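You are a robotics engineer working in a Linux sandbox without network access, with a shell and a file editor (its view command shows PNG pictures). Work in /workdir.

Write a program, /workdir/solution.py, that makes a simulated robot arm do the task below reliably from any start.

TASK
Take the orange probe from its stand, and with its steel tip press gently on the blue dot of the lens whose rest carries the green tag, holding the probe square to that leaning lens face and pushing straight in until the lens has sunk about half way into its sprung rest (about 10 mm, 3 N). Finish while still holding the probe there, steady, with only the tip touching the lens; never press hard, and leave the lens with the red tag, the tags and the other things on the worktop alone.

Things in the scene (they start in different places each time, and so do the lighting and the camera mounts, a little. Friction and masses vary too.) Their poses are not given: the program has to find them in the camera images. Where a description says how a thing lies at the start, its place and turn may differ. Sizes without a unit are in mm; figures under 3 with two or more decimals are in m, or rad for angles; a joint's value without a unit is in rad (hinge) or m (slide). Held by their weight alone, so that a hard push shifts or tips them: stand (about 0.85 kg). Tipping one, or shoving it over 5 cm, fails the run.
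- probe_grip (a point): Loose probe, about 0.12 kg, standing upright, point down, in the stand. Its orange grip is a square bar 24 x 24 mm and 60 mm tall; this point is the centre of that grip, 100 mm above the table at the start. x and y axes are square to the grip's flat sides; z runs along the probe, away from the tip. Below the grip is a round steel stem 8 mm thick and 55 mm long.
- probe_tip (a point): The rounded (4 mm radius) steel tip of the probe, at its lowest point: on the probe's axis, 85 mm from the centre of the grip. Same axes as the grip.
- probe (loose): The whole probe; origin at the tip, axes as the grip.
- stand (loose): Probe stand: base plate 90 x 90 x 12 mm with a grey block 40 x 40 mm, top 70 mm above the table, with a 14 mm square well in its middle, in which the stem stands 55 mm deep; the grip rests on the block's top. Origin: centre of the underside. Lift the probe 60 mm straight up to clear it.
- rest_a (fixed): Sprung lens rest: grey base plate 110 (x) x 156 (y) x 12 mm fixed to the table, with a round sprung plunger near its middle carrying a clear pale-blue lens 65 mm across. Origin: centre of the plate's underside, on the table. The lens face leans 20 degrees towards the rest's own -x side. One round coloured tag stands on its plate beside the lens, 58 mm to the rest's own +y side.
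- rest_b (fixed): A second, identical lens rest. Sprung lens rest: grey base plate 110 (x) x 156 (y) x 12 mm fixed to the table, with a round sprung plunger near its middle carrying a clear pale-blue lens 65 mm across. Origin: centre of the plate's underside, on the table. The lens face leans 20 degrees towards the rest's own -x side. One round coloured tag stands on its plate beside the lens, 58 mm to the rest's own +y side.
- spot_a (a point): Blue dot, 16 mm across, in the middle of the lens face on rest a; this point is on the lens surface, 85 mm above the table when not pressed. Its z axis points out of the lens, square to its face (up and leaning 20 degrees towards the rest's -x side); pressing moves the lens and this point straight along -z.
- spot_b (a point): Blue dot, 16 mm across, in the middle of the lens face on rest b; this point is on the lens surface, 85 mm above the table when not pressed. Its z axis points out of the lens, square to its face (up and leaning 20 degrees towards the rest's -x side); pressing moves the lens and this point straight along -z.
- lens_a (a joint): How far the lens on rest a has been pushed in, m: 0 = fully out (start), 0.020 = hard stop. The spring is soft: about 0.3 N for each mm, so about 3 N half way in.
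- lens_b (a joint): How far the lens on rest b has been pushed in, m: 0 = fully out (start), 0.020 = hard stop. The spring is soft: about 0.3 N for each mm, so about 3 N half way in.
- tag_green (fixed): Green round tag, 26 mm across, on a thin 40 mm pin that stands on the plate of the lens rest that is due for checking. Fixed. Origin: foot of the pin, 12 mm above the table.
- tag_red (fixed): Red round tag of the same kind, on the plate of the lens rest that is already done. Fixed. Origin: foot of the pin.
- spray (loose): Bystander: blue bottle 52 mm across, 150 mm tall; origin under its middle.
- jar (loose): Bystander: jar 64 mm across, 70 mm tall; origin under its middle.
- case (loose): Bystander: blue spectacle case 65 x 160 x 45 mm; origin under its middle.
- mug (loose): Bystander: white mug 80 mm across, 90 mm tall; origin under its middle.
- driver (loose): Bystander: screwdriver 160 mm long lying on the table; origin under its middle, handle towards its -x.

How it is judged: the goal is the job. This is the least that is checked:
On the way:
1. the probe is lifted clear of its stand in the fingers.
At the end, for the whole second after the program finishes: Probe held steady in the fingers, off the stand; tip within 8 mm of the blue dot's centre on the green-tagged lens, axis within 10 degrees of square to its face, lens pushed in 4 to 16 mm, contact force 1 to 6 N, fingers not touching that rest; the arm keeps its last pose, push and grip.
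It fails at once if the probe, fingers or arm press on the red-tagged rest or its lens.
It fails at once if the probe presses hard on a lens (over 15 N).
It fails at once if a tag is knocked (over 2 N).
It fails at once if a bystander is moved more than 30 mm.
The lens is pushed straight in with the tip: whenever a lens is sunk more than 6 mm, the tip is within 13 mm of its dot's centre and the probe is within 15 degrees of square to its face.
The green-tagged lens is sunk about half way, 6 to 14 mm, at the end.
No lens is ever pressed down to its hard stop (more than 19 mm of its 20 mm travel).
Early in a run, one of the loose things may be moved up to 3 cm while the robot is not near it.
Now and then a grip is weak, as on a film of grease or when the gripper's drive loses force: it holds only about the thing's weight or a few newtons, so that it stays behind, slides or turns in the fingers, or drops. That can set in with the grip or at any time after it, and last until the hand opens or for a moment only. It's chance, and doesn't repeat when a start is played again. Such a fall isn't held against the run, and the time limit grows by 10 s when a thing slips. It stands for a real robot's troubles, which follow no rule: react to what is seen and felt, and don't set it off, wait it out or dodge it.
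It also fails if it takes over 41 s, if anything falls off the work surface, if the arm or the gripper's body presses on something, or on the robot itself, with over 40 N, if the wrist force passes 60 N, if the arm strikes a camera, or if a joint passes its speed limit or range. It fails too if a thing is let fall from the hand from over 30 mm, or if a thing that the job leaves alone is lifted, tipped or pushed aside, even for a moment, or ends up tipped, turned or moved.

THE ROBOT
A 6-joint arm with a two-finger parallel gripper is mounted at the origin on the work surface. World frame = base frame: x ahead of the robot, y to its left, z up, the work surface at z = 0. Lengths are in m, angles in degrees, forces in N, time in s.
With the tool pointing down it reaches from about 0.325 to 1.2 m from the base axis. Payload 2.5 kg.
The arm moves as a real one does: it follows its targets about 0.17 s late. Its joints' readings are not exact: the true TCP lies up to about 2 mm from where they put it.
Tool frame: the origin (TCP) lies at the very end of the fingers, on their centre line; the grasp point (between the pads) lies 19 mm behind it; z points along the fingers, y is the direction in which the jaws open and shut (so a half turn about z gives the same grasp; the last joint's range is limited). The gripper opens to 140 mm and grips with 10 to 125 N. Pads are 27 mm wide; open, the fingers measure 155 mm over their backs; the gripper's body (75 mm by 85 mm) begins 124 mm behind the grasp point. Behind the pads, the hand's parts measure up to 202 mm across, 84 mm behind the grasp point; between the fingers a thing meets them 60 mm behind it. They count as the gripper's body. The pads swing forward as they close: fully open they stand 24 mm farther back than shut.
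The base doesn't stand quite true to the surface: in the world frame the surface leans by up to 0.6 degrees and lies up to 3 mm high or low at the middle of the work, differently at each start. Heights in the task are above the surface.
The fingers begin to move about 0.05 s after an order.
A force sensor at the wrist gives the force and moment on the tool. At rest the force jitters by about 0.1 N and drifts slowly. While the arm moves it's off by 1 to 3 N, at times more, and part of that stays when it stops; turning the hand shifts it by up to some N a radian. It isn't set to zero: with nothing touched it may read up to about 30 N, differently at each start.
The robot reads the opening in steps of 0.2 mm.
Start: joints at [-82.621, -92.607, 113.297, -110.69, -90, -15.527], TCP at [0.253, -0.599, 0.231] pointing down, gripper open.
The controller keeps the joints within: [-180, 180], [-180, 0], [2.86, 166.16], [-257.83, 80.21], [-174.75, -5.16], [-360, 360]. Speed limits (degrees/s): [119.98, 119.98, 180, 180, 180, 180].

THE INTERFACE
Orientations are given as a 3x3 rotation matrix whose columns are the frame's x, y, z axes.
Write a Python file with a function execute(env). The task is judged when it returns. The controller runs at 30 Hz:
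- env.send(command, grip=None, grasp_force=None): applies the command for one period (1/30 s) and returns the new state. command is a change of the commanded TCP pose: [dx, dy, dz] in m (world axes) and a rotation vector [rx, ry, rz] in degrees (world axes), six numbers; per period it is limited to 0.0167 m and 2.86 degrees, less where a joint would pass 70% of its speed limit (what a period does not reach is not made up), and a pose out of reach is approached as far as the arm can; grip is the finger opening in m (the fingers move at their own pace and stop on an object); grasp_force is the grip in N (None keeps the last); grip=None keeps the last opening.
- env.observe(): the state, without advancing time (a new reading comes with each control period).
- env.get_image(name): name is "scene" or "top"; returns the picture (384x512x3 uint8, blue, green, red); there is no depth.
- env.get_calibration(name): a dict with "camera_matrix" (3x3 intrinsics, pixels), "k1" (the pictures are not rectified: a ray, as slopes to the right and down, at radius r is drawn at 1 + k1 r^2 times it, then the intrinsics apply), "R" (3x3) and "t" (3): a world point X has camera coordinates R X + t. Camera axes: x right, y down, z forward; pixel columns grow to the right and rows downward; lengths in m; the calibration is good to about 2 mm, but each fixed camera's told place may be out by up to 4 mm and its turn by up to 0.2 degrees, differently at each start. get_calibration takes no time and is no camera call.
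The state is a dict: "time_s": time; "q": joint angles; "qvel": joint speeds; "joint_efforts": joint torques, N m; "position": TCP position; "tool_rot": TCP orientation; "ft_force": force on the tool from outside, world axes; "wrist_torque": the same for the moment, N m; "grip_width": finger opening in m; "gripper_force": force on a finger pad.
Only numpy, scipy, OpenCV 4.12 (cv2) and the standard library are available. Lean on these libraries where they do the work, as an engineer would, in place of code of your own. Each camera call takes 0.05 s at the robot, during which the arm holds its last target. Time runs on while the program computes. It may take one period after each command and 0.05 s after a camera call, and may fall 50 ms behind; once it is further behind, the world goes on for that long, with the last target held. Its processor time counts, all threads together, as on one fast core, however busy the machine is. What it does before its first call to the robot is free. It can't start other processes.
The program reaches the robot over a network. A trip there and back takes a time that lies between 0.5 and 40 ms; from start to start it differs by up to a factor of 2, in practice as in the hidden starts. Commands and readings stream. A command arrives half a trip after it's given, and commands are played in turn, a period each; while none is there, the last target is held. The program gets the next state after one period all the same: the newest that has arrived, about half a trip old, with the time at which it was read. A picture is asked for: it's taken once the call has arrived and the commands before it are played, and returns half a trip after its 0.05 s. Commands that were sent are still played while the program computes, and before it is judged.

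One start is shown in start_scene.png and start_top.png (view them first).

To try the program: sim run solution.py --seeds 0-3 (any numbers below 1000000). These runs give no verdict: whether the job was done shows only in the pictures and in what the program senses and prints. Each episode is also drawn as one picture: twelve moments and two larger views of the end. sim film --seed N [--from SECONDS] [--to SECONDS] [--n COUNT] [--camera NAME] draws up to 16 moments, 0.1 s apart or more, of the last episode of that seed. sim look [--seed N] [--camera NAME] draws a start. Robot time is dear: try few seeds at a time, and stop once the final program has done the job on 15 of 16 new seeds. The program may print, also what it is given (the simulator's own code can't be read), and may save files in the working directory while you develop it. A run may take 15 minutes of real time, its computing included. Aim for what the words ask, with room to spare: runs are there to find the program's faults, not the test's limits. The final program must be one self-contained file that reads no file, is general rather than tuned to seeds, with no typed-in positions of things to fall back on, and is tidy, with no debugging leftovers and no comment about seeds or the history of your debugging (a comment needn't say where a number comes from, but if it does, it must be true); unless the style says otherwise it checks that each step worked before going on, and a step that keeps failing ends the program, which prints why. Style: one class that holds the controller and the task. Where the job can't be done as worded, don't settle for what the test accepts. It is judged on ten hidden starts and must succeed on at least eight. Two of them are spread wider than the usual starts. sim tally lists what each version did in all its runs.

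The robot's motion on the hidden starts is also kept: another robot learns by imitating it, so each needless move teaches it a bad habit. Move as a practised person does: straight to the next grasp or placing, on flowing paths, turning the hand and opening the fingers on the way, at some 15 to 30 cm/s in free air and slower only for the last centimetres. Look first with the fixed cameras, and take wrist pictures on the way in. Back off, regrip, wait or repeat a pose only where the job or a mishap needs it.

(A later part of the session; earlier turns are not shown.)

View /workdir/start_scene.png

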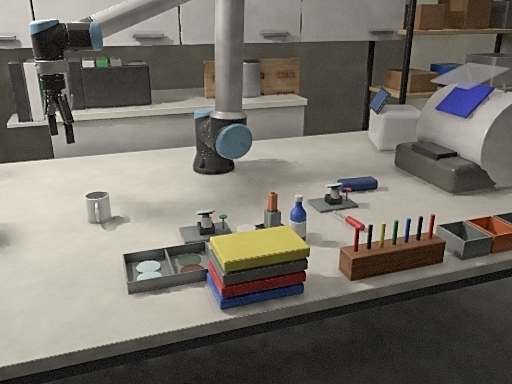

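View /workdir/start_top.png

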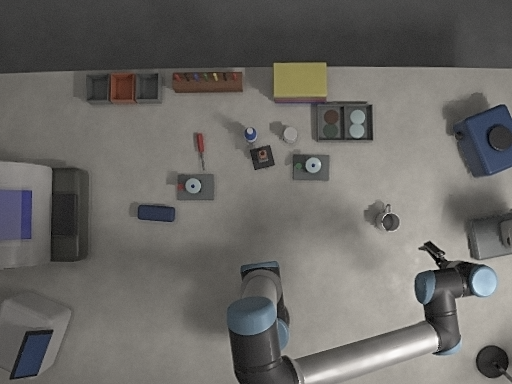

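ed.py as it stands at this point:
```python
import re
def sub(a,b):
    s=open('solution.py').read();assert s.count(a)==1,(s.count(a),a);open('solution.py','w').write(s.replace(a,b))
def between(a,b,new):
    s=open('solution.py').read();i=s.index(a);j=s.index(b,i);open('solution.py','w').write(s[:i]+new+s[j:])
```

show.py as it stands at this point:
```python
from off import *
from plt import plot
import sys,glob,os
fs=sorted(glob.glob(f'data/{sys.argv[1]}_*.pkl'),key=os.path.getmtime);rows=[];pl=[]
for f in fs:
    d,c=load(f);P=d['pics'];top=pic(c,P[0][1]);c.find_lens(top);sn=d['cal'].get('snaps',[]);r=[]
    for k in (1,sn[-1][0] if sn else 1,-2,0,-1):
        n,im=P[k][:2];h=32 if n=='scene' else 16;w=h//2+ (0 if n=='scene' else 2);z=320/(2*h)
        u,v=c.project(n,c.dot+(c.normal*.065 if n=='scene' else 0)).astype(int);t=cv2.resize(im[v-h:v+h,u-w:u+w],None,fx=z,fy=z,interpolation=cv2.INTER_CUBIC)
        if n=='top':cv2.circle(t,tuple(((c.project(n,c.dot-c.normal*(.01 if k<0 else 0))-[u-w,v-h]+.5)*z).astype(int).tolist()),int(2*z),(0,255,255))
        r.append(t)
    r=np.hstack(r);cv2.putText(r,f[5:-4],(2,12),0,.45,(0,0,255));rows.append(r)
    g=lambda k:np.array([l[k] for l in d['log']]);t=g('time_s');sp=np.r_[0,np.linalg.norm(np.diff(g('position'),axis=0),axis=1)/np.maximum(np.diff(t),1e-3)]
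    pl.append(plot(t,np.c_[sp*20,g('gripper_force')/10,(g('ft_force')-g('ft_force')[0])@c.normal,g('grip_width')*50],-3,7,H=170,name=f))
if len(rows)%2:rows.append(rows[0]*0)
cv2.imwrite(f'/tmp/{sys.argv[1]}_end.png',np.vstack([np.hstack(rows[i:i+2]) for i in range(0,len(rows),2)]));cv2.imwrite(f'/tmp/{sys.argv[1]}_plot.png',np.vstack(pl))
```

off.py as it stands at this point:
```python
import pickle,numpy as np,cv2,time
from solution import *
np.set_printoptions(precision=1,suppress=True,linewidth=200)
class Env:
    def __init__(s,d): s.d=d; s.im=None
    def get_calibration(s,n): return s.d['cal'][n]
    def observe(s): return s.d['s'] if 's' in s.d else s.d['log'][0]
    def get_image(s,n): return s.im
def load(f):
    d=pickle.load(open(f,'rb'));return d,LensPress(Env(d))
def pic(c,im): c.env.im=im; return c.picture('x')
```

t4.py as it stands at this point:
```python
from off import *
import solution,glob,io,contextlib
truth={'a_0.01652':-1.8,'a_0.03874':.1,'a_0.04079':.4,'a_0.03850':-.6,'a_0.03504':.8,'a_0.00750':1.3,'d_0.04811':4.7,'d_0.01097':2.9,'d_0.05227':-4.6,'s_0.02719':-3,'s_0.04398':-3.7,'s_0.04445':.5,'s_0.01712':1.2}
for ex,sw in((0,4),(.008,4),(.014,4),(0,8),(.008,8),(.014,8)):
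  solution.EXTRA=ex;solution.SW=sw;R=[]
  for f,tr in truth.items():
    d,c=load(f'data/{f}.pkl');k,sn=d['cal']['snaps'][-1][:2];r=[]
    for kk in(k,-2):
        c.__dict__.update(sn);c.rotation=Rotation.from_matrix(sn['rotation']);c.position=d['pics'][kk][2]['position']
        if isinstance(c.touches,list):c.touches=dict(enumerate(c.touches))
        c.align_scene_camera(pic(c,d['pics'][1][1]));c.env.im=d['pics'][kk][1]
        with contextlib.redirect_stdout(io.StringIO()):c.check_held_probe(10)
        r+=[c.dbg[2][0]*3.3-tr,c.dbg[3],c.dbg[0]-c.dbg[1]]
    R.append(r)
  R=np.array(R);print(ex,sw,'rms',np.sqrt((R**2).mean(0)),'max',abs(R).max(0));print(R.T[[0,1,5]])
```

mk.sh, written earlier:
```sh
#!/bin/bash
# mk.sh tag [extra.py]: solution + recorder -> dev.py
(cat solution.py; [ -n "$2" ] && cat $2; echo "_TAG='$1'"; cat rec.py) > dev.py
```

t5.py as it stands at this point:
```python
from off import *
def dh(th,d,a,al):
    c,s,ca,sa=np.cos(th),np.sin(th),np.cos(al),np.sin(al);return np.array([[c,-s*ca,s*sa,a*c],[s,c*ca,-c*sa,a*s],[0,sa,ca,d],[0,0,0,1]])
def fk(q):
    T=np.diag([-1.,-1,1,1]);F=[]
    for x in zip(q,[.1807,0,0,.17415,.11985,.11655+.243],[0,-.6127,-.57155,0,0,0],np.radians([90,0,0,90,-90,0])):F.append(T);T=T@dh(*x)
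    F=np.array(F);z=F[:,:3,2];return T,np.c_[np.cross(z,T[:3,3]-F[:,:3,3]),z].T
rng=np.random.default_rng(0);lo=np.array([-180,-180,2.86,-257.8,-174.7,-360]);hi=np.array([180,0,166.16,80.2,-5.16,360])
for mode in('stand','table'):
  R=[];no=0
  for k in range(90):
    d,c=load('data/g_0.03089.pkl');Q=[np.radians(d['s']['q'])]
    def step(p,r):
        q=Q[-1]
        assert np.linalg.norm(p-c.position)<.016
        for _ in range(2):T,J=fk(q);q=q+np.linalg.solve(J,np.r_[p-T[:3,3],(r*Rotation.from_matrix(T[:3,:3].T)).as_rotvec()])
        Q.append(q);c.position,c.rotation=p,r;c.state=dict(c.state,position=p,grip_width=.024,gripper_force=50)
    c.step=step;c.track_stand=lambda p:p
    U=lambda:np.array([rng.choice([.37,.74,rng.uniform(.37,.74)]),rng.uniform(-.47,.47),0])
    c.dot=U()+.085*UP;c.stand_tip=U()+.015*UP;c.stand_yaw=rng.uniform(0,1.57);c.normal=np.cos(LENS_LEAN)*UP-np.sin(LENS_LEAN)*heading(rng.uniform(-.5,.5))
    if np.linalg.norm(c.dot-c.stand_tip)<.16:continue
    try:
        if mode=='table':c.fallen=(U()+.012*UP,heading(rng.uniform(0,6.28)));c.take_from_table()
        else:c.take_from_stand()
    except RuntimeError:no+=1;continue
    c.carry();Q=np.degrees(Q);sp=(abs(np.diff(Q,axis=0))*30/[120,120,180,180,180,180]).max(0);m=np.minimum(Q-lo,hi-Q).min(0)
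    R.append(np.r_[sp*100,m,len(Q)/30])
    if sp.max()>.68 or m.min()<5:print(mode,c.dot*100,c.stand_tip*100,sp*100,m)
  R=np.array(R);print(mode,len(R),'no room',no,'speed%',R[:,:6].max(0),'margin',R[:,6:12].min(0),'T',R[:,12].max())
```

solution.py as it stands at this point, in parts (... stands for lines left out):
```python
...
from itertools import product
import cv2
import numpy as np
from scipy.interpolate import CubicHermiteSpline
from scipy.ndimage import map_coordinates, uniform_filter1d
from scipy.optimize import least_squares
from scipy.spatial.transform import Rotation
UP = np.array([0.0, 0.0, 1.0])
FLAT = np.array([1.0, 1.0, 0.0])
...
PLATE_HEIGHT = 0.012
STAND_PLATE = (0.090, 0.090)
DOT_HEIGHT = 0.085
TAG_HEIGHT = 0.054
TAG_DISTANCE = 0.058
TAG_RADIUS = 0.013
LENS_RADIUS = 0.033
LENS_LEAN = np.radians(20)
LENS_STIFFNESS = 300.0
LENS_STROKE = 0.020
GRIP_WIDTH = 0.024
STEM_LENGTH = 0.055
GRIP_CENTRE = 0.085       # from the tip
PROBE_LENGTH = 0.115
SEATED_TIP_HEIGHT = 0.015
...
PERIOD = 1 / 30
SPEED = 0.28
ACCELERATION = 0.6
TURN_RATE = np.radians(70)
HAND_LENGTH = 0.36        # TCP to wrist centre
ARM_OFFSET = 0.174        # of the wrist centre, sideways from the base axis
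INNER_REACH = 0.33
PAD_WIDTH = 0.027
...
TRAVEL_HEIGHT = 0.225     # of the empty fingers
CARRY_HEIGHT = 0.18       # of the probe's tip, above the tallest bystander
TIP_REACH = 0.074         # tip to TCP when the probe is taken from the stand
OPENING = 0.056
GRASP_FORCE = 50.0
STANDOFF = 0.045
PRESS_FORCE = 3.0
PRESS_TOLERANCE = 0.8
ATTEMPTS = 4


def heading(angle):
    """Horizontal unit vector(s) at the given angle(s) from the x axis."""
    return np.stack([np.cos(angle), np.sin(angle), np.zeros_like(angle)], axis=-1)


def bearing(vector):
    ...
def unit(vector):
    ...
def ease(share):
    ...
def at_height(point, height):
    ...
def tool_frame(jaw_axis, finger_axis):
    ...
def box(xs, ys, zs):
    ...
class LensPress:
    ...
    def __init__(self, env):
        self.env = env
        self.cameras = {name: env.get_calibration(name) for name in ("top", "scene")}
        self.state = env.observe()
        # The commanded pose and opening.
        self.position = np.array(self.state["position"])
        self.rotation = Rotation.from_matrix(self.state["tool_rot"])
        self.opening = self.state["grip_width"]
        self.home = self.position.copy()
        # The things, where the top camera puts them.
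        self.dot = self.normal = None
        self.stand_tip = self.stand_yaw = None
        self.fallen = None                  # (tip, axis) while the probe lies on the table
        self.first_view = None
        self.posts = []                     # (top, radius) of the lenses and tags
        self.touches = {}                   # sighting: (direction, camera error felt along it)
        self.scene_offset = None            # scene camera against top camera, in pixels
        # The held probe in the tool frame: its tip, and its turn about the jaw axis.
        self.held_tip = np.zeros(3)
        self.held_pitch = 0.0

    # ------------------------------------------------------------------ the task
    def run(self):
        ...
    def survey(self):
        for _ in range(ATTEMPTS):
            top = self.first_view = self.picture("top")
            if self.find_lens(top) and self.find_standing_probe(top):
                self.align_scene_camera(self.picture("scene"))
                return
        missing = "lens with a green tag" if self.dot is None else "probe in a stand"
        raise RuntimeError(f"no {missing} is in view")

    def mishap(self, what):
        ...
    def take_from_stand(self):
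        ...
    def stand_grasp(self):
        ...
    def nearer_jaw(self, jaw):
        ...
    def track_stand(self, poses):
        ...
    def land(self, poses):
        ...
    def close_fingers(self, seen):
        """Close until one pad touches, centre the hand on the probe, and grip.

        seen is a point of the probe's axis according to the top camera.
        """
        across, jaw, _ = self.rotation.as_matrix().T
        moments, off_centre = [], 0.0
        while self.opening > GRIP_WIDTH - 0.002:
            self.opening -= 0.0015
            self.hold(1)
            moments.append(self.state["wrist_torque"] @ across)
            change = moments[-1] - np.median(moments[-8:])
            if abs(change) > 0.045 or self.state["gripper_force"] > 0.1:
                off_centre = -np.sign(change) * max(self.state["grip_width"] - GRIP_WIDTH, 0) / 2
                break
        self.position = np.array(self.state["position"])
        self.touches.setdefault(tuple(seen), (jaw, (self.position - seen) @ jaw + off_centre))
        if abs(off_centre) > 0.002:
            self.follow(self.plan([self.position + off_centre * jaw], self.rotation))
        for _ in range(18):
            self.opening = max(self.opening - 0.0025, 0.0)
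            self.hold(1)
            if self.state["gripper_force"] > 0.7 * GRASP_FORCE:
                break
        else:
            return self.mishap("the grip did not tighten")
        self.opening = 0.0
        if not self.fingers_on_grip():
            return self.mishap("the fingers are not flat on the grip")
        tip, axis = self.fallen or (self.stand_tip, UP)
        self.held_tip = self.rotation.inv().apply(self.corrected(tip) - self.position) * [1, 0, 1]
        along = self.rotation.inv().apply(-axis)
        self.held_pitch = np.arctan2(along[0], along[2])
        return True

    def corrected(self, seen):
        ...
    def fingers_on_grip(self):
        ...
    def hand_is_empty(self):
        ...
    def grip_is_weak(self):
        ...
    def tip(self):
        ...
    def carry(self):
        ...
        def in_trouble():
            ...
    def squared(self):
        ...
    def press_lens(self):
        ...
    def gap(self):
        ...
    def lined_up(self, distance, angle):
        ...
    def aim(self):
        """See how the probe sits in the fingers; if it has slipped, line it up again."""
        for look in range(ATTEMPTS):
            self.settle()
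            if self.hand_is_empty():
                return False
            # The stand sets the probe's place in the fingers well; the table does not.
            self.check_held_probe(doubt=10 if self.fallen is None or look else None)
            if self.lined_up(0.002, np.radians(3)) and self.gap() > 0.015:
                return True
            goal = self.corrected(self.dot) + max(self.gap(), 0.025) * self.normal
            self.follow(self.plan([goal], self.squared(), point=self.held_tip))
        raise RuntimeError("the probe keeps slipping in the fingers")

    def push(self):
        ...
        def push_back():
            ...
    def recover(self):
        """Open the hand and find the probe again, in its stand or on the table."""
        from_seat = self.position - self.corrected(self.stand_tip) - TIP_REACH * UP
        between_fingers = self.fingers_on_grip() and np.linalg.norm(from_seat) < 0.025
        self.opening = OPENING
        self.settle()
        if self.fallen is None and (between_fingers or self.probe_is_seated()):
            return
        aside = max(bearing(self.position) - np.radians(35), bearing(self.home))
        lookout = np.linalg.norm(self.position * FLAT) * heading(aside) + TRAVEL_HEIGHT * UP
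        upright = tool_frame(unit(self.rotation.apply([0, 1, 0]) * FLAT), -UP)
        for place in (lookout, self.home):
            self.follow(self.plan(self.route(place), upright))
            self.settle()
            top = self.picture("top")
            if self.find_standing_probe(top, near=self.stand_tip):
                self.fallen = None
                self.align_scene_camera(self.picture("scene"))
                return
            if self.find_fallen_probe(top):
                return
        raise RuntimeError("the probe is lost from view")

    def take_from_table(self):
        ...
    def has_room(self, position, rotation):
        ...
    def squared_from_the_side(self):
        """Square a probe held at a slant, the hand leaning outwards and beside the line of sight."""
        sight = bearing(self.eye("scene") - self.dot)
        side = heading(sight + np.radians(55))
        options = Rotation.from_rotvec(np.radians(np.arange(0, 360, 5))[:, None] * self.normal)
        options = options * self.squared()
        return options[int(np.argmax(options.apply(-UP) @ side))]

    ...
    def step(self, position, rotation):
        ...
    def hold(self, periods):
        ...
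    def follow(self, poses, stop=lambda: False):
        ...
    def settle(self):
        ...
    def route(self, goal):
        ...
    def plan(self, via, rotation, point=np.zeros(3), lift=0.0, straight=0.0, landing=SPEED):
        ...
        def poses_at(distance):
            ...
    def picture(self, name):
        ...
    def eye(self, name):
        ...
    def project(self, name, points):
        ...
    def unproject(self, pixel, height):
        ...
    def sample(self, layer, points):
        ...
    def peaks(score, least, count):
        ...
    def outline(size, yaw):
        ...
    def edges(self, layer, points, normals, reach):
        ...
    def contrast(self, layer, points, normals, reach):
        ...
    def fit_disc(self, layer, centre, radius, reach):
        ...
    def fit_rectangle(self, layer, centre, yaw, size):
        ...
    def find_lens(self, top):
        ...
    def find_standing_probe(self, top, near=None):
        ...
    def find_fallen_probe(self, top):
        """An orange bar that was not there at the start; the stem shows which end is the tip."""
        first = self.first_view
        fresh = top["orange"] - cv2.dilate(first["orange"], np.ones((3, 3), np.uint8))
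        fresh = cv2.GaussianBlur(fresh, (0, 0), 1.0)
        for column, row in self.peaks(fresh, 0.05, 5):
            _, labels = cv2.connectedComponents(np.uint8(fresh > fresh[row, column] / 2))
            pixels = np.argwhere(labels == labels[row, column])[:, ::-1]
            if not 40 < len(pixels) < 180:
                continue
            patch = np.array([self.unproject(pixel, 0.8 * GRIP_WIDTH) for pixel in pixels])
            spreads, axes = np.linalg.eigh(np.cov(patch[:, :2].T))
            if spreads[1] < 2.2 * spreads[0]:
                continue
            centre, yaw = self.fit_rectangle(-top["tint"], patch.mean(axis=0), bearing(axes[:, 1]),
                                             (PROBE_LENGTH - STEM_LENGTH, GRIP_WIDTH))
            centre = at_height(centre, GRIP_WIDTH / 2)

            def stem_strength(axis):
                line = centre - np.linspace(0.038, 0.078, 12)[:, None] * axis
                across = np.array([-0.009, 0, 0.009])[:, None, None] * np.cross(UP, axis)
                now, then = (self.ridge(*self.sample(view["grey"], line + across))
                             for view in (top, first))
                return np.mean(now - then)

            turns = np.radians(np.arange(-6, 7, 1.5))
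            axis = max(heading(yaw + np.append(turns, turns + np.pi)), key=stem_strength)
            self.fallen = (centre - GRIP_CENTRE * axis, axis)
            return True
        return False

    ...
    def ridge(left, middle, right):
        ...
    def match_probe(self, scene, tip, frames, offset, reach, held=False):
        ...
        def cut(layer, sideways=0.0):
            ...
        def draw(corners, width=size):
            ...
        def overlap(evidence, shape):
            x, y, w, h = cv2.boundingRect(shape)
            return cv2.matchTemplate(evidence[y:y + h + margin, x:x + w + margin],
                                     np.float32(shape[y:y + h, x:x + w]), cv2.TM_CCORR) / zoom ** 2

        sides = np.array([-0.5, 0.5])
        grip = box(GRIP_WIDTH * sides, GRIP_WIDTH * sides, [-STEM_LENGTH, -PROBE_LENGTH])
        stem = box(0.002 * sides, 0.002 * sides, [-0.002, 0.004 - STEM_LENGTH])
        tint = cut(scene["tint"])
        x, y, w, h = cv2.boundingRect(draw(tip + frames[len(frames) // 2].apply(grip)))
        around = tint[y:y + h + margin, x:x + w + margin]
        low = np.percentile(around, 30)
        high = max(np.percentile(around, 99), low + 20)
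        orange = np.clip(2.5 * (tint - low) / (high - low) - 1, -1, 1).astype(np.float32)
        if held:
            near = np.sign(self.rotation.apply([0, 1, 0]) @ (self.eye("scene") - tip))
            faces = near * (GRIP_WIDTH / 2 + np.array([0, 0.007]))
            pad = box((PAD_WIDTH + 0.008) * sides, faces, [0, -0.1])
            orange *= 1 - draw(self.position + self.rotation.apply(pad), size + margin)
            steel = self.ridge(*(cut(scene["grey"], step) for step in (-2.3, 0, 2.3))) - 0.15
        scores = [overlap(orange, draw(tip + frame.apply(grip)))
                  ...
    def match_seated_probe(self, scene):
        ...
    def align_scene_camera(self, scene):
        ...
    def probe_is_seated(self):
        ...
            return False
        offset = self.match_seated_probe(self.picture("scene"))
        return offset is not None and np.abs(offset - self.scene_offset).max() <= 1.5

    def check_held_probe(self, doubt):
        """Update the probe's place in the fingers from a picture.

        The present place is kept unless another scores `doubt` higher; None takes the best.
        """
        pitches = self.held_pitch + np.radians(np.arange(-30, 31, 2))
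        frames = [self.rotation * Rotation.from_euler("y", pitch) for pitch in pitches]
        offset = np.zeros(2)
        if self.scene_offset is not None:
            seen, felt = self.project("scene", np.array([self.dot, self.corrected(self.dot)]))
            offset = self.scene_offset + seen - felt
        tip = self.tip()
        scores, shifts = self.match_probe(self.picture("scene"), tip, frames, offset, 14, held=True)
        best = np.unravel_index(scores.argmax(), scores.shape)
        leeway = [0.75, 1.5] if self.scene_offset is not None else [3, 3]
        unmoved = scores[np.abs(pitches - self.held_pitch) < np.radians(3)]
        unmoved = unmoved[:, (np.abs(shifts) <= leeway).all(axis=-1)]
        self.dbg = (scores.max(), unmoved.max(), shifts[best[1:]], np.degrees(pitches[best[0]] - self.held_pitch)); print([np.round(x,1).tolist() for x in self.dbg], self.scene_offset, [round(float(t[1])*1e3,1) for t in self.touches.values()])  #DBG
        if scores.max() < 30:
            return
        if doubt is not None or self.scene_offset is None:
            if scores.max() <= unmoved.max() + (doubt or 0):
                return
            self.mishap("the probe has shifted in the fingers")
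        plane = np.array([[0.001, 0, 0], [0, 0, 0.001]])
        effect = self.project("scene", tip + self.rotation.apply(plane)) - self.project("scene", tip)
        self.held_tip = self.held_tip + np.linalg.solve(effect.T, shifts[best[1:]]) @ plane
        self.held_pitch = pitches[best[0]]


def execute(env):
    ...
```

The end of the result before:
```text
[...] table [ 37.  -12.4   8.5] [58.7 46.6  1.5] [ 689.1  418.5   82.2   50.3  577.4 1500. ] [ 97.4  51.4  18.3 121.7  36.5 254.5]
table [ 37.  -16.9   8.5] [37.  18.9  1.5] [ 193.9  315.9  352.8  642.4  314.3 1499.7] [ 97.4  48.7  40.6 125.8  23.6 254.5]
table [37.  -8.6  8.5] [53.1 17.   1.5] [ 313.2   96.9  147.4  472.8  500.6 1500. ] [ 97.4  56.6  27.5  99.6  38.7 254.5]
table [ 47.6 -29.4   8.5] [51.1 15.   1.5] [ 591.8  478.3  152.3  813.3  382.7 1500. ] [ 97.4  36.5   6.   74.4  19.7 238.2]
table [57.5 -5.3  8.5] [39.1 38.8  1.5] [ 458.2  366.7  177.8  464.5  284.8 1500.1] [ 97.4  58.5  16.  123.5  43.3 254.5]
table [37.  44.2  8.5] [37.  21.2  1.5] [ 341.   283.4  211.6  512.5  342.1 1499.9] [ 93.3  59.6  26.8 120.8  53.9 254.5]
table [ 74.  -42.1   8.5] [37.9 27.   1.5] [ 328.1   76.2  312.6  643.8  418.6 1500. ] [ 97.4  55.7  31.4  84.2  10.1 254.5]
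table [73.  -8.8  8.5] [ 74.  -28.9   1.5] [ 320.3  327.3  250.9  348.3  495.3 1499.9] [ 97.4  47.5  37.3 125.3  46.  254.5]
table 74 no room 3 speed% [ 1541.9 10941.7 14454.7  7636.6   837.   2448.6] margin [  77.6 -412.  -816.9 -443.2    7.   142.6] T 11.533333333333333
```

```bash
cd /workdir; cat > e5.py <<'E'
from ed import *
sub('''        side = heading(sight + np.radians(55))
''','''        outwards = heading(bearing(self.dot) - np.radians(15))
        side = max(heading(sight + np.radians([-55, 55])), key=lambda way: way @ outwards)
''')
E
python3 e5.py; sed -i 's/grip_width=.024,/tool_rot=r.as_matrix(),grip_width=max(.024,c.opening) if c.opening>.0455 and c.opening!=.0545 else .024,/' t5.py; python3 t5.py | tail -25
```

```text
table [ 37.  -38.7   8.5] [37.  13.4  1.5] [  57.9   32.2   15.6   30.4   27.8 1500. ] [ 97.4  56.6  28.  125.9  50.2 247.3]
table [ 42.6 -45.8   8.5] [ 74.  -16.8   1.5] [  18.4   13.7    9.3   16.    10.8 1499.9] [ 97.4  62.2  50.2 134.8  61.9 254.5]
table [37.  30.8  8.5] [ 37.  -12.9   1.5] [  26.2   28.7   22.6   13.4    4.7 1499.9] [ 97.4  45.5  47.1 145.7  75.6 254.5]
table [ 74.  -37.1   8.5] [74.  24.2  1.5] [  46.6   29.1   23.    28.3   27.  1500. ] [ 97.4  54.1  28.  131.8  50.6 254.5]
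table [ 37.  -37.3   8.5] [37.  -3.6  1.5] [  43.1   29.8   28.1   18.5   11.7 1499.9] [ 97.4  36.9  39.1 138.8  67.7 254.5]
table [42.2 25.8  8.5] [74.  34.   1.5] [  32.5   20.    12.9   22.1   19.  1499.9] [ 97.4  77.   39.9 136.2  53.9 254.5]
table [ 54.  -17.8   8.5] [ 37.1 -11.9   1.5] [  55.5   40.3   13.3   43.4   43.6 1499.9] [ 97.4  67.5  34.2 113.5  49.8 254.5]
table [ 74.  -24.7   8.5] [ 74.  -42.1   1.5] [  52.8   49.1   33.1   35.6   38.3 1500. ] [ 97.4  58.5  20.2 112.6  49.8 254.5]
table [ 37.  -43.9   8.5] [ 74.  -43.2   1.5] [  29.4   29.1   17.3   18.1    7.7 1500. ] [ 97.4  71.8  41.6 143.8  74.9  66.8]
table [51.7  1.3  8.5] [ 74.  -30.6   1.5] [  51.3   32.4   11.4   20.4   14.4 1500. ] [ 97.4  52.1  25.  128.8  51.6 243.6]
table [ 37.  -41.8   8.5] [ 57.4 -27.5   1.5] [  14.8   18.2   12.2   20.9    8.9 1500. ] [ 97.4  74.3  29.9 144.3  71.8 254.5]
table [74.  -0.4  8.5] [ 74.  -22.3   1.5] [  26.6   18.6   16.4   13.4    4.5 1499.8] [ 97.4  49.4  50.4 147.1  63.4 252.6]
table [64.5 27.3  8.5] [37.  29.4  1.5] [  32.1   22.4   16.8   17.    11.2 1499.9] [ 97.4  69.1  47.2 147.1  66.6 242.1]
table [37.  -1.8  8.5] [37.  40.1  1.5] [  28.4   21.7    9.    26.9   11.4 1499.9] [ 97.4  74.3  36.6 123.1  50.4 254.5]
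table [74.   8.7  8.5] [70.5 25.5  1.5] [  23.3   22.8   13.6   16.3   16.9 1499.9] [ 97.4  52.1  46.1 147.1  58.2 254.5]
table [69.3 -8.8  8.5] [37.  44.1  1.5] [  47.2   29.6   17.4   38.4   30.3 1500. ] [ 97.4  47.2  20.7  66.4  48.1 254.5]
table [ 37.  -12.4   8.5] [58.7 46.6  1.5] [  58.4   65.8   15.2   28.2   28.3 1500. ] [ 97.4  40.4  23.4 121.7  50.6 254.5]
table [ 37.  -16.9   8.5] [37.  18.9  1.5] [  20.3   24.4   20.5   17.1    9.6 1499.7] [ 97.4  48.7  41.2 147.1  65.9 254.5]
table [37.  -8.6  8.5] [53.1 17.   1.5] [  55.4   29.6   13.2   39.7   29.  1500. ] [ 97.4  56.6  27.5  99.6  53.3 254.5]
table [ 47.6 -29.4   8.5] [51.1 15.   1.5] [  58.2   55.1   21.6   37.6   26.4 1500. ] [ 97.4  33.1   6.   74.4  58.7 250.2]
table [57.5 -5.3  8.5] [39.1 38.8  1.5] [  21.5   18.9   11.7   22.1    9.3 1500.1] [ 97.4  73.3  26.7 147.1  55.6 254.5]
table [37.  44.2  8.5] [37.  21.2  1.5] [  58.    33.6   14.1   22.6   14.8 1499.9] [ 93.3  50.4  30.2 147.1  64.6 254.5]
table [ 74.  -42.1   8.5] [37.9 27.   1.5] [  24.1   23.3   17.6   22.9    9.7 1500. ] [ 97.4  55.   31.4  84.2  54.1 254.5]
table [73.  -8.8  8.5] [ 74.  -28.9   1.5] [  42.5   39.5   20.2   44.5   37.1 1499.9] [ 97.4  57.4  37.3 138.3  47.5 254.5]
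table 74 no room 3 speed% [  58.4   65.8   47.5   72.    45.2 1500.1] margin [77.6 28.1  6.  59.2 47.5 66.8] T 10.933333333333334
```

```bash
cd /workdir; sed -i 's/Q=np.degrees(Q);/Q=np.degrees(Q[1:]);Q[:,5]+=d["s"]["q"][5]-Q[0,5];/' t5.py; python3 t5.py | tail -12
(cat inj.py; echo "_WHEN=lambda s,n:n>9; _LEN=45; _OPEN=.0239") > i4.py; ./mk.sh w i4.py; sim run dev.py --seeds 16 | grep -v drawn
cat > i5.py <<'E'

_ts=LensPress.track_stand;_o=[]
def _t(self,p):
    p=_ts(self,p)
    if not _o: _o.append(1); self.stand_tip=self.stand_tip+[0,.015,0]
    return p
LensPress.track_stand=_t
E
./mk.sh w i5.py; sim run dev.py --seeds 17 | grep -v drawn
(cat inj.py; echo "_WHEN=lambda s,n:s.gap()<.03 and np.linalg.norm(s.tip()-s.dot)<.05; _LEN=14; _OPEN=.03") > i6.py; ./mk.sh w i6.py; sim run dev.py --seeds 18-19 | grep -v drawn
./mk.sh w i1.py; sim run dev.py --seeds 4 | grep -v drawn; python3 show.py w; python3 meas.py w
```

View /tmp/w_end.png

```text
0.0 s: the fingers are not flat on the grip
0.0 s: the fingers are not flat on the grip
0.0 s: the fingers are not flat on the grip
0.0 s: the fingers are not flat on the grip
0.0 s: the fingers are not flat on the grip
0.0 s: the fingers are not flat on the grip
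0.0 s: the fingers are not flat on the grip
0.0 s: the fingers are not flat on the grip
stand 79 no room 0 speed% [58.1 47.4 24.  42.8 17.2 49.4] margin [ 97.4  31.5  10.6 107.7  64.8 168.3] T 9.2
table [74.  31.4  8.5] [ 65.3 -24.1   1.5] [58.3 57.4 47.5 72.  14.6 23.1] [ 97.4  28.1   8.9  59.2  66.  323.2]
table [ 37.  -14.8   8.5] [61.2 40.9  1.5] [57.8 45.1 22.7 25.  20.4 71.1] [ 97.4  53.7  33.  146.2  64.6 188.7]
table 74 no room 3 speed% [58.4 65.8 47.5 72.  45.2 71.1] margin [ 77.6  28.1   6.   59.2  47.5 156.8] T 10.9
seed 16: ran (15.93 s)
  peaks (forces smoothed over 0.04 s; joint_speed as a share of its limit): {'wrist_N': 4.82, 'joint_speed': 0.33}
  printed:
    7.1 s: the grip went weak
    [116.19999694824219, 110.30000305175781, [1.5, 0.2], -2.0] [ 2.   -0.25] [-3.7]
    [119.4000015258789, 115.4000015258789, [1.5, 0.2], -2.0] [ 2.   -0.25] [-3.7]
    14.3 s: holding the lens with 2.8 N, about 9 mm in
    /workdir/data/w_0.05699.pkl
1 run
seed 17: ran (15.9 s)
  peaks (forces smoothed over 0.04 s; joint_speed as a share of its limit): {'wrist_N': 3.87, 'joint_speed': 0.34}
  printed:
    1.9 s: the probe is not where it was seen
    [88.5, 88.30000305175781, [0.8, -1.2], -4.0] [-1.5   1.75] [-4.5]
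    [77.9000015258789, 76.80000305175781, [1.0, -1.5], -4.0] [-1.5   1.75] [-4.5]
    14.3 s: holding the lens with 2.9 N, about 10 mm in
    /workdir/data/w_0.04698.pkl
1 run
seed 18: ran (27.1 s)
  peaks (forces smoothed over 0.04 s; joint_speed as a share of its limit): {'wrist_N': 5.68, 'joint_speed': 0.48}
  printed:
    [69.5999984741211, 69.5999984741211, [-0.2, -0.2], 0.0] [0.75 0.75] [-1.3]
    8.0 s: the probe slipped out of the fingers
    [81.0999984741211, 73.5999984741211, [1.8, -1.8], -4.0] [0.75 0.75] [-1.3, 1.8]
    [94.30000305175781, 94.30000305175781, [0.5, 0.5], -2.0] [0.75 0.75] [-1.3, 1.8]
    [66.0, 66.0, [-0.2, -0.2], 2.0] [0.75 0.75] [-1.3, 1.8]
    25.5 s: holding the lens with 2.8 N, about 9 mm in
    /workdir/data/w_0.03785.pkl
seed 19: ran (33.4 s)
  peaks (forces smoothed over 0.04 s; joint_speed as a share of its limit): {'wrist_N': 10.76, 'joint_speed': 0.64}
  printed:
    [48.900001525878906, 45.79999923706055, [-1.2, -0.8], 0.0] [-1.5  -1.25] [1.9]
    8.7 s: the probe slipped out of the fingers
    [96.5, 83.5999984741211, [-1.0, 0.8], 8.0] [-1.5  -1.25] [1.9, -3.7]
    [80.5999984741211, 80.19999694824219, [-0.8, 0.2], 4.0] [-1.5  -1.25] [1.9, -3.7]
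    [119.0, 90.0999984741211, [2.8, 0.0], -8.0] [-1.5  -1.25] [1.9, -3.7]
    24.1 s: the probe has shifted in the fingers
    24.1 s: the probe is no longer square on the dot
    [92.0, 89.30000305175781, [-2.5, 0.0], 8.0] [-1.5  -1.25] [1.9, -3.7]
    [119.9000015258789, 95.5, [2.5, 0.0], -8.0] [-1.5  -1.25] [1.9, -3.7]
    27.9 s: the probe has shifted in the fingers
    27.9 s: the probe is no longer square on the dot
    [96.5999984741211, 90.80000305175781, [-2.2, -0.2], 8.0] [-1.5  -1.25] [1.9, -3.7]
    [119.0999984741211, 100.19999694824219, [2.0, 0.2], -6.0] [-1.5  -1.25] [1.9, -3.7]
    31.9 s: the probe has shifted in the fingers
    31.9 s: the probe is no longer square on the dot
    Stopped: the press keeps going wrong
    /workdir/data/w_0.02606.pkl
2 run
seed 4: ran (13.38 s)
  peaks (forces smoothed over 0.04 s; joint_speed as a share of its limit): {'wrist_N': 3.78, 'joint_speed': 0.36}
  printed:
    5.5 s: the grip went weak
    [106.80000305175781, 104.5, [1.0, 0.5], -6.0] [-0.5 -2.5] [-2.0]
    [122.0, 119.5999984741211, [0.8, -0.2], -4.0] [-0.5 -2.5] [-2.0]
    11.8 s: holding the lens with 3.2 N, about 11 mm in
    /workdir/data/w_0.03874.pkl
1 run
data/w_0.05699.pkl sunk 8.9 side -0.5
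data/w_0.04698.pkl sunk 9.1 side -2.9
data/w_0.03785.pkl sunk 8.9 side 3.4
data/w_0.02606.pkl sunk 8.0 side 9.2
data/w_0.03874.pkl sunk 10.8 side 0.3
```

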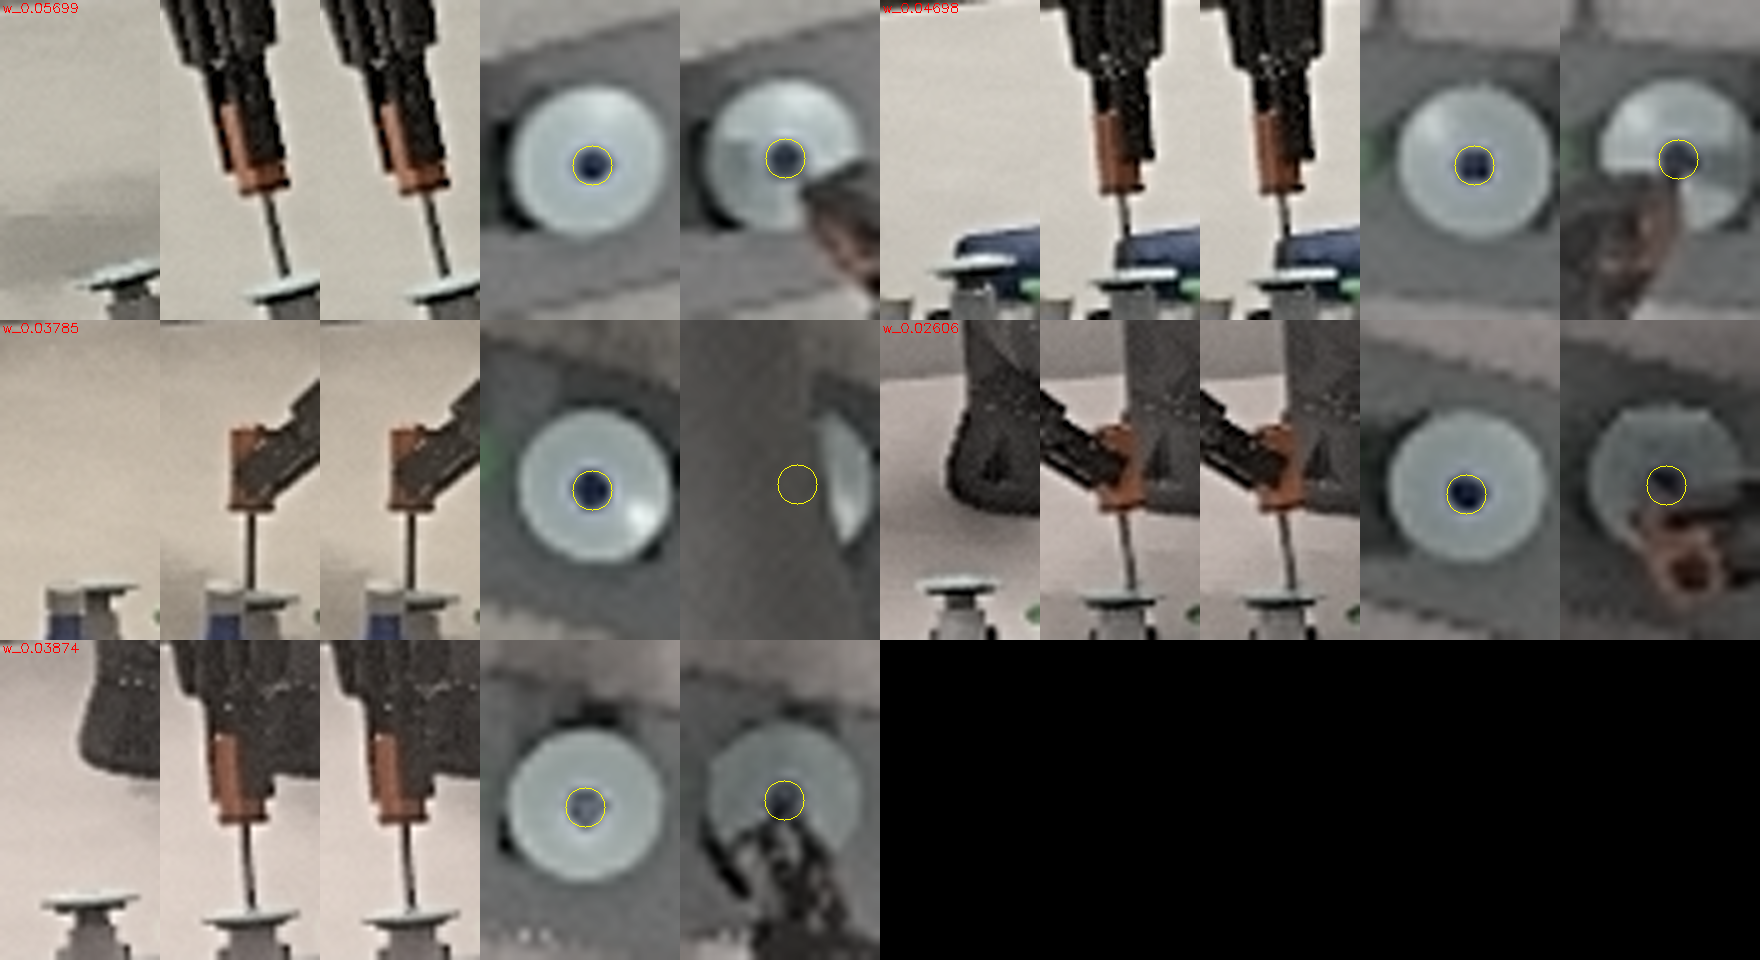

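```bash
cd /workdir; cat > t6.py <<'E'
from off import *
rows=[]
for f,idx in(('w_0.02606',(0,1,2,3,4)),('w_0.03785',(1,)),('w_0.05699',(0,))):
    d,c=load(f'data/{f}.pkl');first=pic(c,d['pics'][1][1])
    for i in idx:
        k,sn,ht,hp=d['cal']['snaps'][i];im=d['pics'][k][1];p=pic(c,im);R=Rotation.from_matrix(sn['rotation']);c.__dict__.update(sn);c.rotation=R
        tip=sn['position']+R.apply(ht);ax=(R*Rotation.from_euler('y',hp)).apply(-UP)
        a,b=c.project('scene',np.array([c.dot,c.corrected(c.dot)]));off=c.scene_offset+a-b
        u,v=c.project('scene',tip+ax*.055).astype(int);S=np.s_[v-24:v+24,u-14:u+14];Z=lambda x:cv2.resize(x,None,fx=8,fy=8,interpolation=cv2.INTER_CUBIC)
        t=Z(im[S]);q=((c.project('scene',np.array([tip,tip+ax*.115]))+off-[u-14,v-24]+.5)*8).astype(int);cv2.line(t,tuple(q[0].tolist()),tuple(q[1].tolist()),(0,255,0))
        g=p['grey'];G=lambda x:cv2.cvtColor(np.uint8(np.clip(Z(x[S]),0,255)),cv2.COLOR_GRAY2BGR)
        rows.append(np.vstack([t,G(p['tint']*4),G(255*c.ridge(np.roll(g,2,1),g,np.roll(g,-2,1)))]))
cv2.imwrite('/tmp/held.png',np.hstack(rows))
E
python3 t6.py
```

View /tmp/held.png

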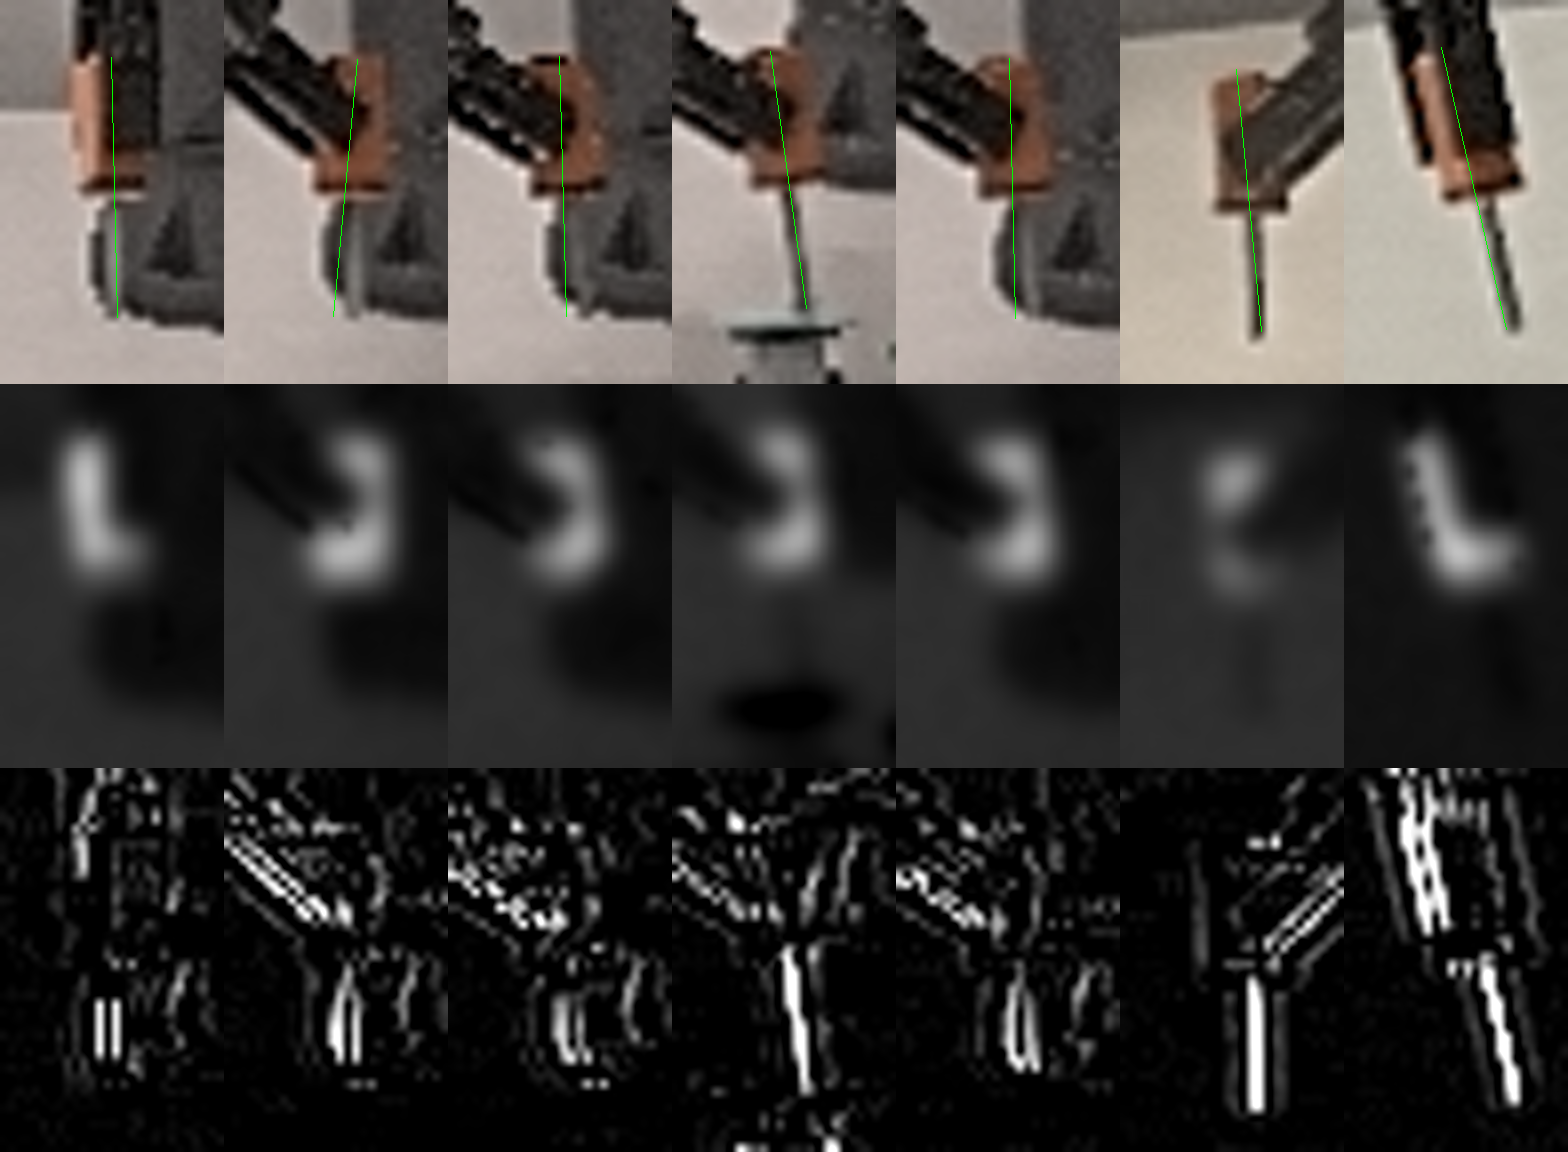

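```bash
cd /workdir; cat > e6.py <<'E'
from ed import *
sub('''            top = self.first_view = self.picture("top")
''','''            top = self.first_top = self.picture("top")
''')
sub('''                self.align_scene_camera(self.picture("scene"))
                return
        missing''','''                self.first_scene = self.picture("scene")
                self.align_scene_camera(self.first_scene)
                return
        missing''')
sub('self.first_view = None','self.first_top = self.first_scene = None')
sub('first = self.first_view','first = self.first_top')
sub('''            steel = self.ridge(*(cut(scene["grey"], step) for step in (-2.3, 0, 2.3))) - 0.15
''','''            change = scene["grey"] - BG * self.first_scene["grey"]
            steel = self.ridge(*(cut(change, step) for step in (-2.3, 0, 2.3))) - 0.15
''')
sub('ATTEMPTS = 4\n','ATTEMPTS = 4\nBG = 1\n')
sub('''            # The stand sets the probe's place in the fingers well; the table does not.
            self.check_held_probe(doubt=10 if self.fallen is None or look else None)
''','''            self.check_held_probe(doubt=10)
''')
sub('for look in range','for _ in range')
sub('''        self.held_pitch = np.arctan2(along[0], along[2])
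''','''        self.held_pitch = np.arctan2(along[0], along[2])
        self.held_roughly = self.fallen is not None
''')
sub('''        self.held_pitch = 0.0
''','''        self.held_pitch = 0.0
        self.held_roughly = False           # taken off the table and not yet seen in the hand
''')
sub('''        The present place is kept unless another scores `doubt` higher; None takes the best.
''','''        A well-known place is kept unless another one scores at least `doubt` higher.
''')
sub('''        if doubt is not None or self.scene_offset is None:
            if scores.max() <= unmoved.max() + (doubt or 0):
''','''        if not self.held_roughly or self.scene_offset is None:
            if scores.max() < unmoved.max() + doubt:
''')
sub('''        self.held_pitch = pitches[best[0]]
''','''        self.held_pitch, self.held_roughly = pitches[best[0]], False
''')
E
python3 e6.py
cat > t4.py <<'E'
from off import *
import solution,glob,io,contextlib
for f in sorted(glob.glob('data/[adsw]_*.pkl')):
    d,c=load(f)
    for k,sn,*_ in d['cal']['snaps'][:4]:
      r=[]
      for bg in(0,1):
        solution.BG=bg;c.__dict__.update(sn);c.rotation=Rotation.from_matrix(sn['rotation'])
        if isinstance(c.touches,list):c.touches=dict(enumerate(c.touches))
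        c.first_scene=pic(c,d['pics'][1][1]);c.env.im=d['pics'][k][1]
        with contextlib.redirect_stdout(io.StringIO()):c.check_held_probe(10)
        r.append('%5.0f %5.1f  x%5.2f y%5.2f p%3.0f'%(c.dbg[0],c.dbg[0]-c.dbg[1],*c.dbg[2],c.dbg[3]))
      print(f[5:-4],' | '.join(r))
E
python3 t4.py
```

```text
a_0.00750    67   0.0  x 0.25 y 0.50 p  0 |    67   0.0  x 0.25 y 0.50 p  0
a_0.01652   118   1.5  x 0.50 y 0.75 p -6 |   110   1.8  x 0.50 y 1.00 p -6
a_0.03504    92   0.0  x 0.00 y 0.50 p  0 |    91   0.0  x 0.00 y 0.50 p  0
a_0.03850    97   0.2  x-1.00 y 0.00 p  4 |    97   0.2  x-1.00 y 0.00 p  4
a_0.03874   111   2.2  x 0.75 y 0.75 p -4 |   126   2.0  x 0.75 y 0.25 p -4
a_0.04079    69   0.0  x 0.25 y 1.00 p  2 |    70   0.0  x 0.25 y 1.00 p  2
d_0.01097   100   0.0  x 0.50 y 1.00 p  0 |   100   0.0  x 0.50 y 1.00 p  0
d_0.04811    75   0.2  x 1.25 y 1.50 p  2 |    75   0.2  x 1.25 y 1.50 p  2
d_0.05227    92   0.3  x-1.00 y-0.25 p  2 |    93   0.0  x-0.75 y-0.25 p  2
s_0.01712    58   1.5  x 1.00 y 0.75 p -2 |    56   1.7  x 1.00 y 0.75 p -2
s_0.02719   122  24.4  x 1.50 y 4.50 p -2 |   122  25.1  x 1.50 y 4.50 p -2
s_0.02719   121   0.0  x 0.00 y 0.00 p  0 |   121   0.0  x 0.00 y 0.00 p  0
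s_0.04398   123  50.7  x-1.50 y 6.25 p  4 |   119  50.9  x-1.50 y 6.25 p  4
s_0.04398   123   0.0  x 0.00 y 0.00 p  0 |   119   0.0  x 0.00 y 0.00 p  0
s_0.04445    88   0.0  x 0.50 y-0.75 p -2 |    88   0.0  x 0.75 y-0.75 p -2
w_0.02606    61  11.2  x-2.25 y-0.50 p  0 |    77   3.5  x 0.00 y-0.25 p -4
w_0.02606    96  12.9  x-1.00 y 0.75 p  8 |    92  10.1  x 1.50 y 1.50 p  2
w_0.02606    81   0.4  x-0.75 y 0.25 p  4 |    80   3.9  x 2.50 y 0.50 p -6
w_0.02606   119  28.9  x 2.75 y 0.00 p -8 |   119  27.3  x 2.25 y 0.00 p -6
w_0.03785    69   0.0  x-0.25 y-0.50 p  0 |    69   0.0  x-0.25 y-0.50 p  0
w_0.03785    81   7.5  x 1.75 y-1.75 p -4 |    81   7.5  x 1.75 y-1.75 p -4
w_0.03785    94   0.0  x 0.50 y 0.50 p -2 |    94   0.0  x 0.50 y 0.50 p -2
w_0.03785    66   0.0  x-0.25 y-0.25 p  2 |    66   0.0  x-0.25 y-0.25 p  2
w_0.03874   107   2.3  x 1.00 y 0.50 p -6 |   123   2.2  x 0.75 y-0.25 p -4
w_0.03874   122   2.4  x 0.75 y-0.25 p -4 |   122   2.4  x 0.75 y-0.25 p -4
w_0.04698    88   0.2  x 0.75 y-1.25 p -4 |    88   0.2  x 0.75 y-1.25 p -4
w_0.04698    78   1.1  x 1.00 y-1.50 p -4 |    73   0.3  x 1.00 y-1.50 p -4
w_0.05699   116   5.8  x 1.50 y 0.25 p -2 |   116   5.5  x 1.50 y 0.25 p -2
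w_0.05699   119   4.0  x 1.50 y 0.25 p -2 |   119   4.1  x 1.50 y 0.25 p -2
```

```bash
cd /workdir; cat > t7.py <<'E'
from off import *
T={'a_0.01652':(-1.8,.5),'a_0.03874':(.1,.75),'a_0.03850':(-.6,-1),'a_0.03504':(.8,0),'a_0.00750':(1.3,.25),'d_0.04811':(4.7,1.25),'d_0.01097':(2.9,.5),'d_0.05227':(-4.6,-.75),'s_0.02719':(-3,0),'s_0.04398':(-3.7,0),'s_0.04445':(.5,.75),'s_0.01712':(1.2,1),'w_0.05699':(-.5,1.5),'w_0.04698':(-2.9,1),'w_0.02606':(9.2,2.0),'w_0.03785':(3.4,-.25)}
R=[]
for f,(tr,x) in T.items():
    d,c=load(f'data/{f}.pkl');top=pic(c,d['pics'][0][1]);sc=pic(c,d['pics'][1][1]);c.find_lens(top);c.find_standing_probe(top);c.align_scene_camera(sc)
    tag=at_height(c.dot,TAG_HEIGHT)+.058*unit(np.cross(c.normal,UP));px=c.project('scene',tag)+c.scene_offset
    g=cv2.getRectSubPix(sc['green'],(17,9),tuple(px));g=g-np.median(g);w=np.maximum(g-g.max()/2,0).sum(0);u=np.arange(17)-8;m=w@u/w.sum()
    R.append((x-tr/3.3,x-m-tr/3.3));print(f,'err %.2f tag %.2f -> %.2f'%(x-tr/3.3,m,x-m-tr/3.3),'peak %.3f width %d'%(g.max(),(w>0).sum()))
print(np.sqrt((np.array(R)**2).mean(0))*3.3)
E
python3 t7.py
```

```text
a_0.01652 err 1.05 tag 0.50 -> 0.55 peak 0.027 width 6
a_0.03874 err 0.72 tag 0.58 -> 0.14 peak 0.026 width 6
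a_0.03850 err -0.82 tag 0.07 -> -0.88 peak 0.050 width 5
a_0.03504 err -0.24 tag -0.21 -> -0.04 peak 0.067 width 6
a_0.00750 err -0.14 tag -0.10 -> -0.04 peak 0.046 width 5
d_0.04811 err -0.17 tag -0.12 -> -0.05 peak 0.048 width 5
d_0.01097 err -0.38 tag -0.19 -> -0.19 peak 0.046 width 6
d_0.05227 err 0.64 tag 3.05 -> -2.41 peak 0.013 width 5
s_0.02719 err 0.91 tag 0.64 -> 0.27 peak 0.066 width 6
s_0.04398 err 1.12 tag 0.82 -> 0.30 peak 0.073 width 5
s_0.04445 err 0.60 tag 0.74 -> -0.14 peak 0.069 width 5
s_0.01712 err 0.64 tag 0.67 -> -0.04 peak 0.048 width 6
w_0.05699 err 1.65 tag 1.12 -> 0.53 peak 0.071 width 5
w_0.04698 err 1.88 tag 0.11 -> 1.77 peak 0.066 width 8
w_0.02606 err -0.79 tag 0.16 -> -0.95 peak 0.064 width 5
w_0.03785 err -1.28 tag 0.22 -> -1.50 peak 0.038 width 5
[3.1 3.1]
```

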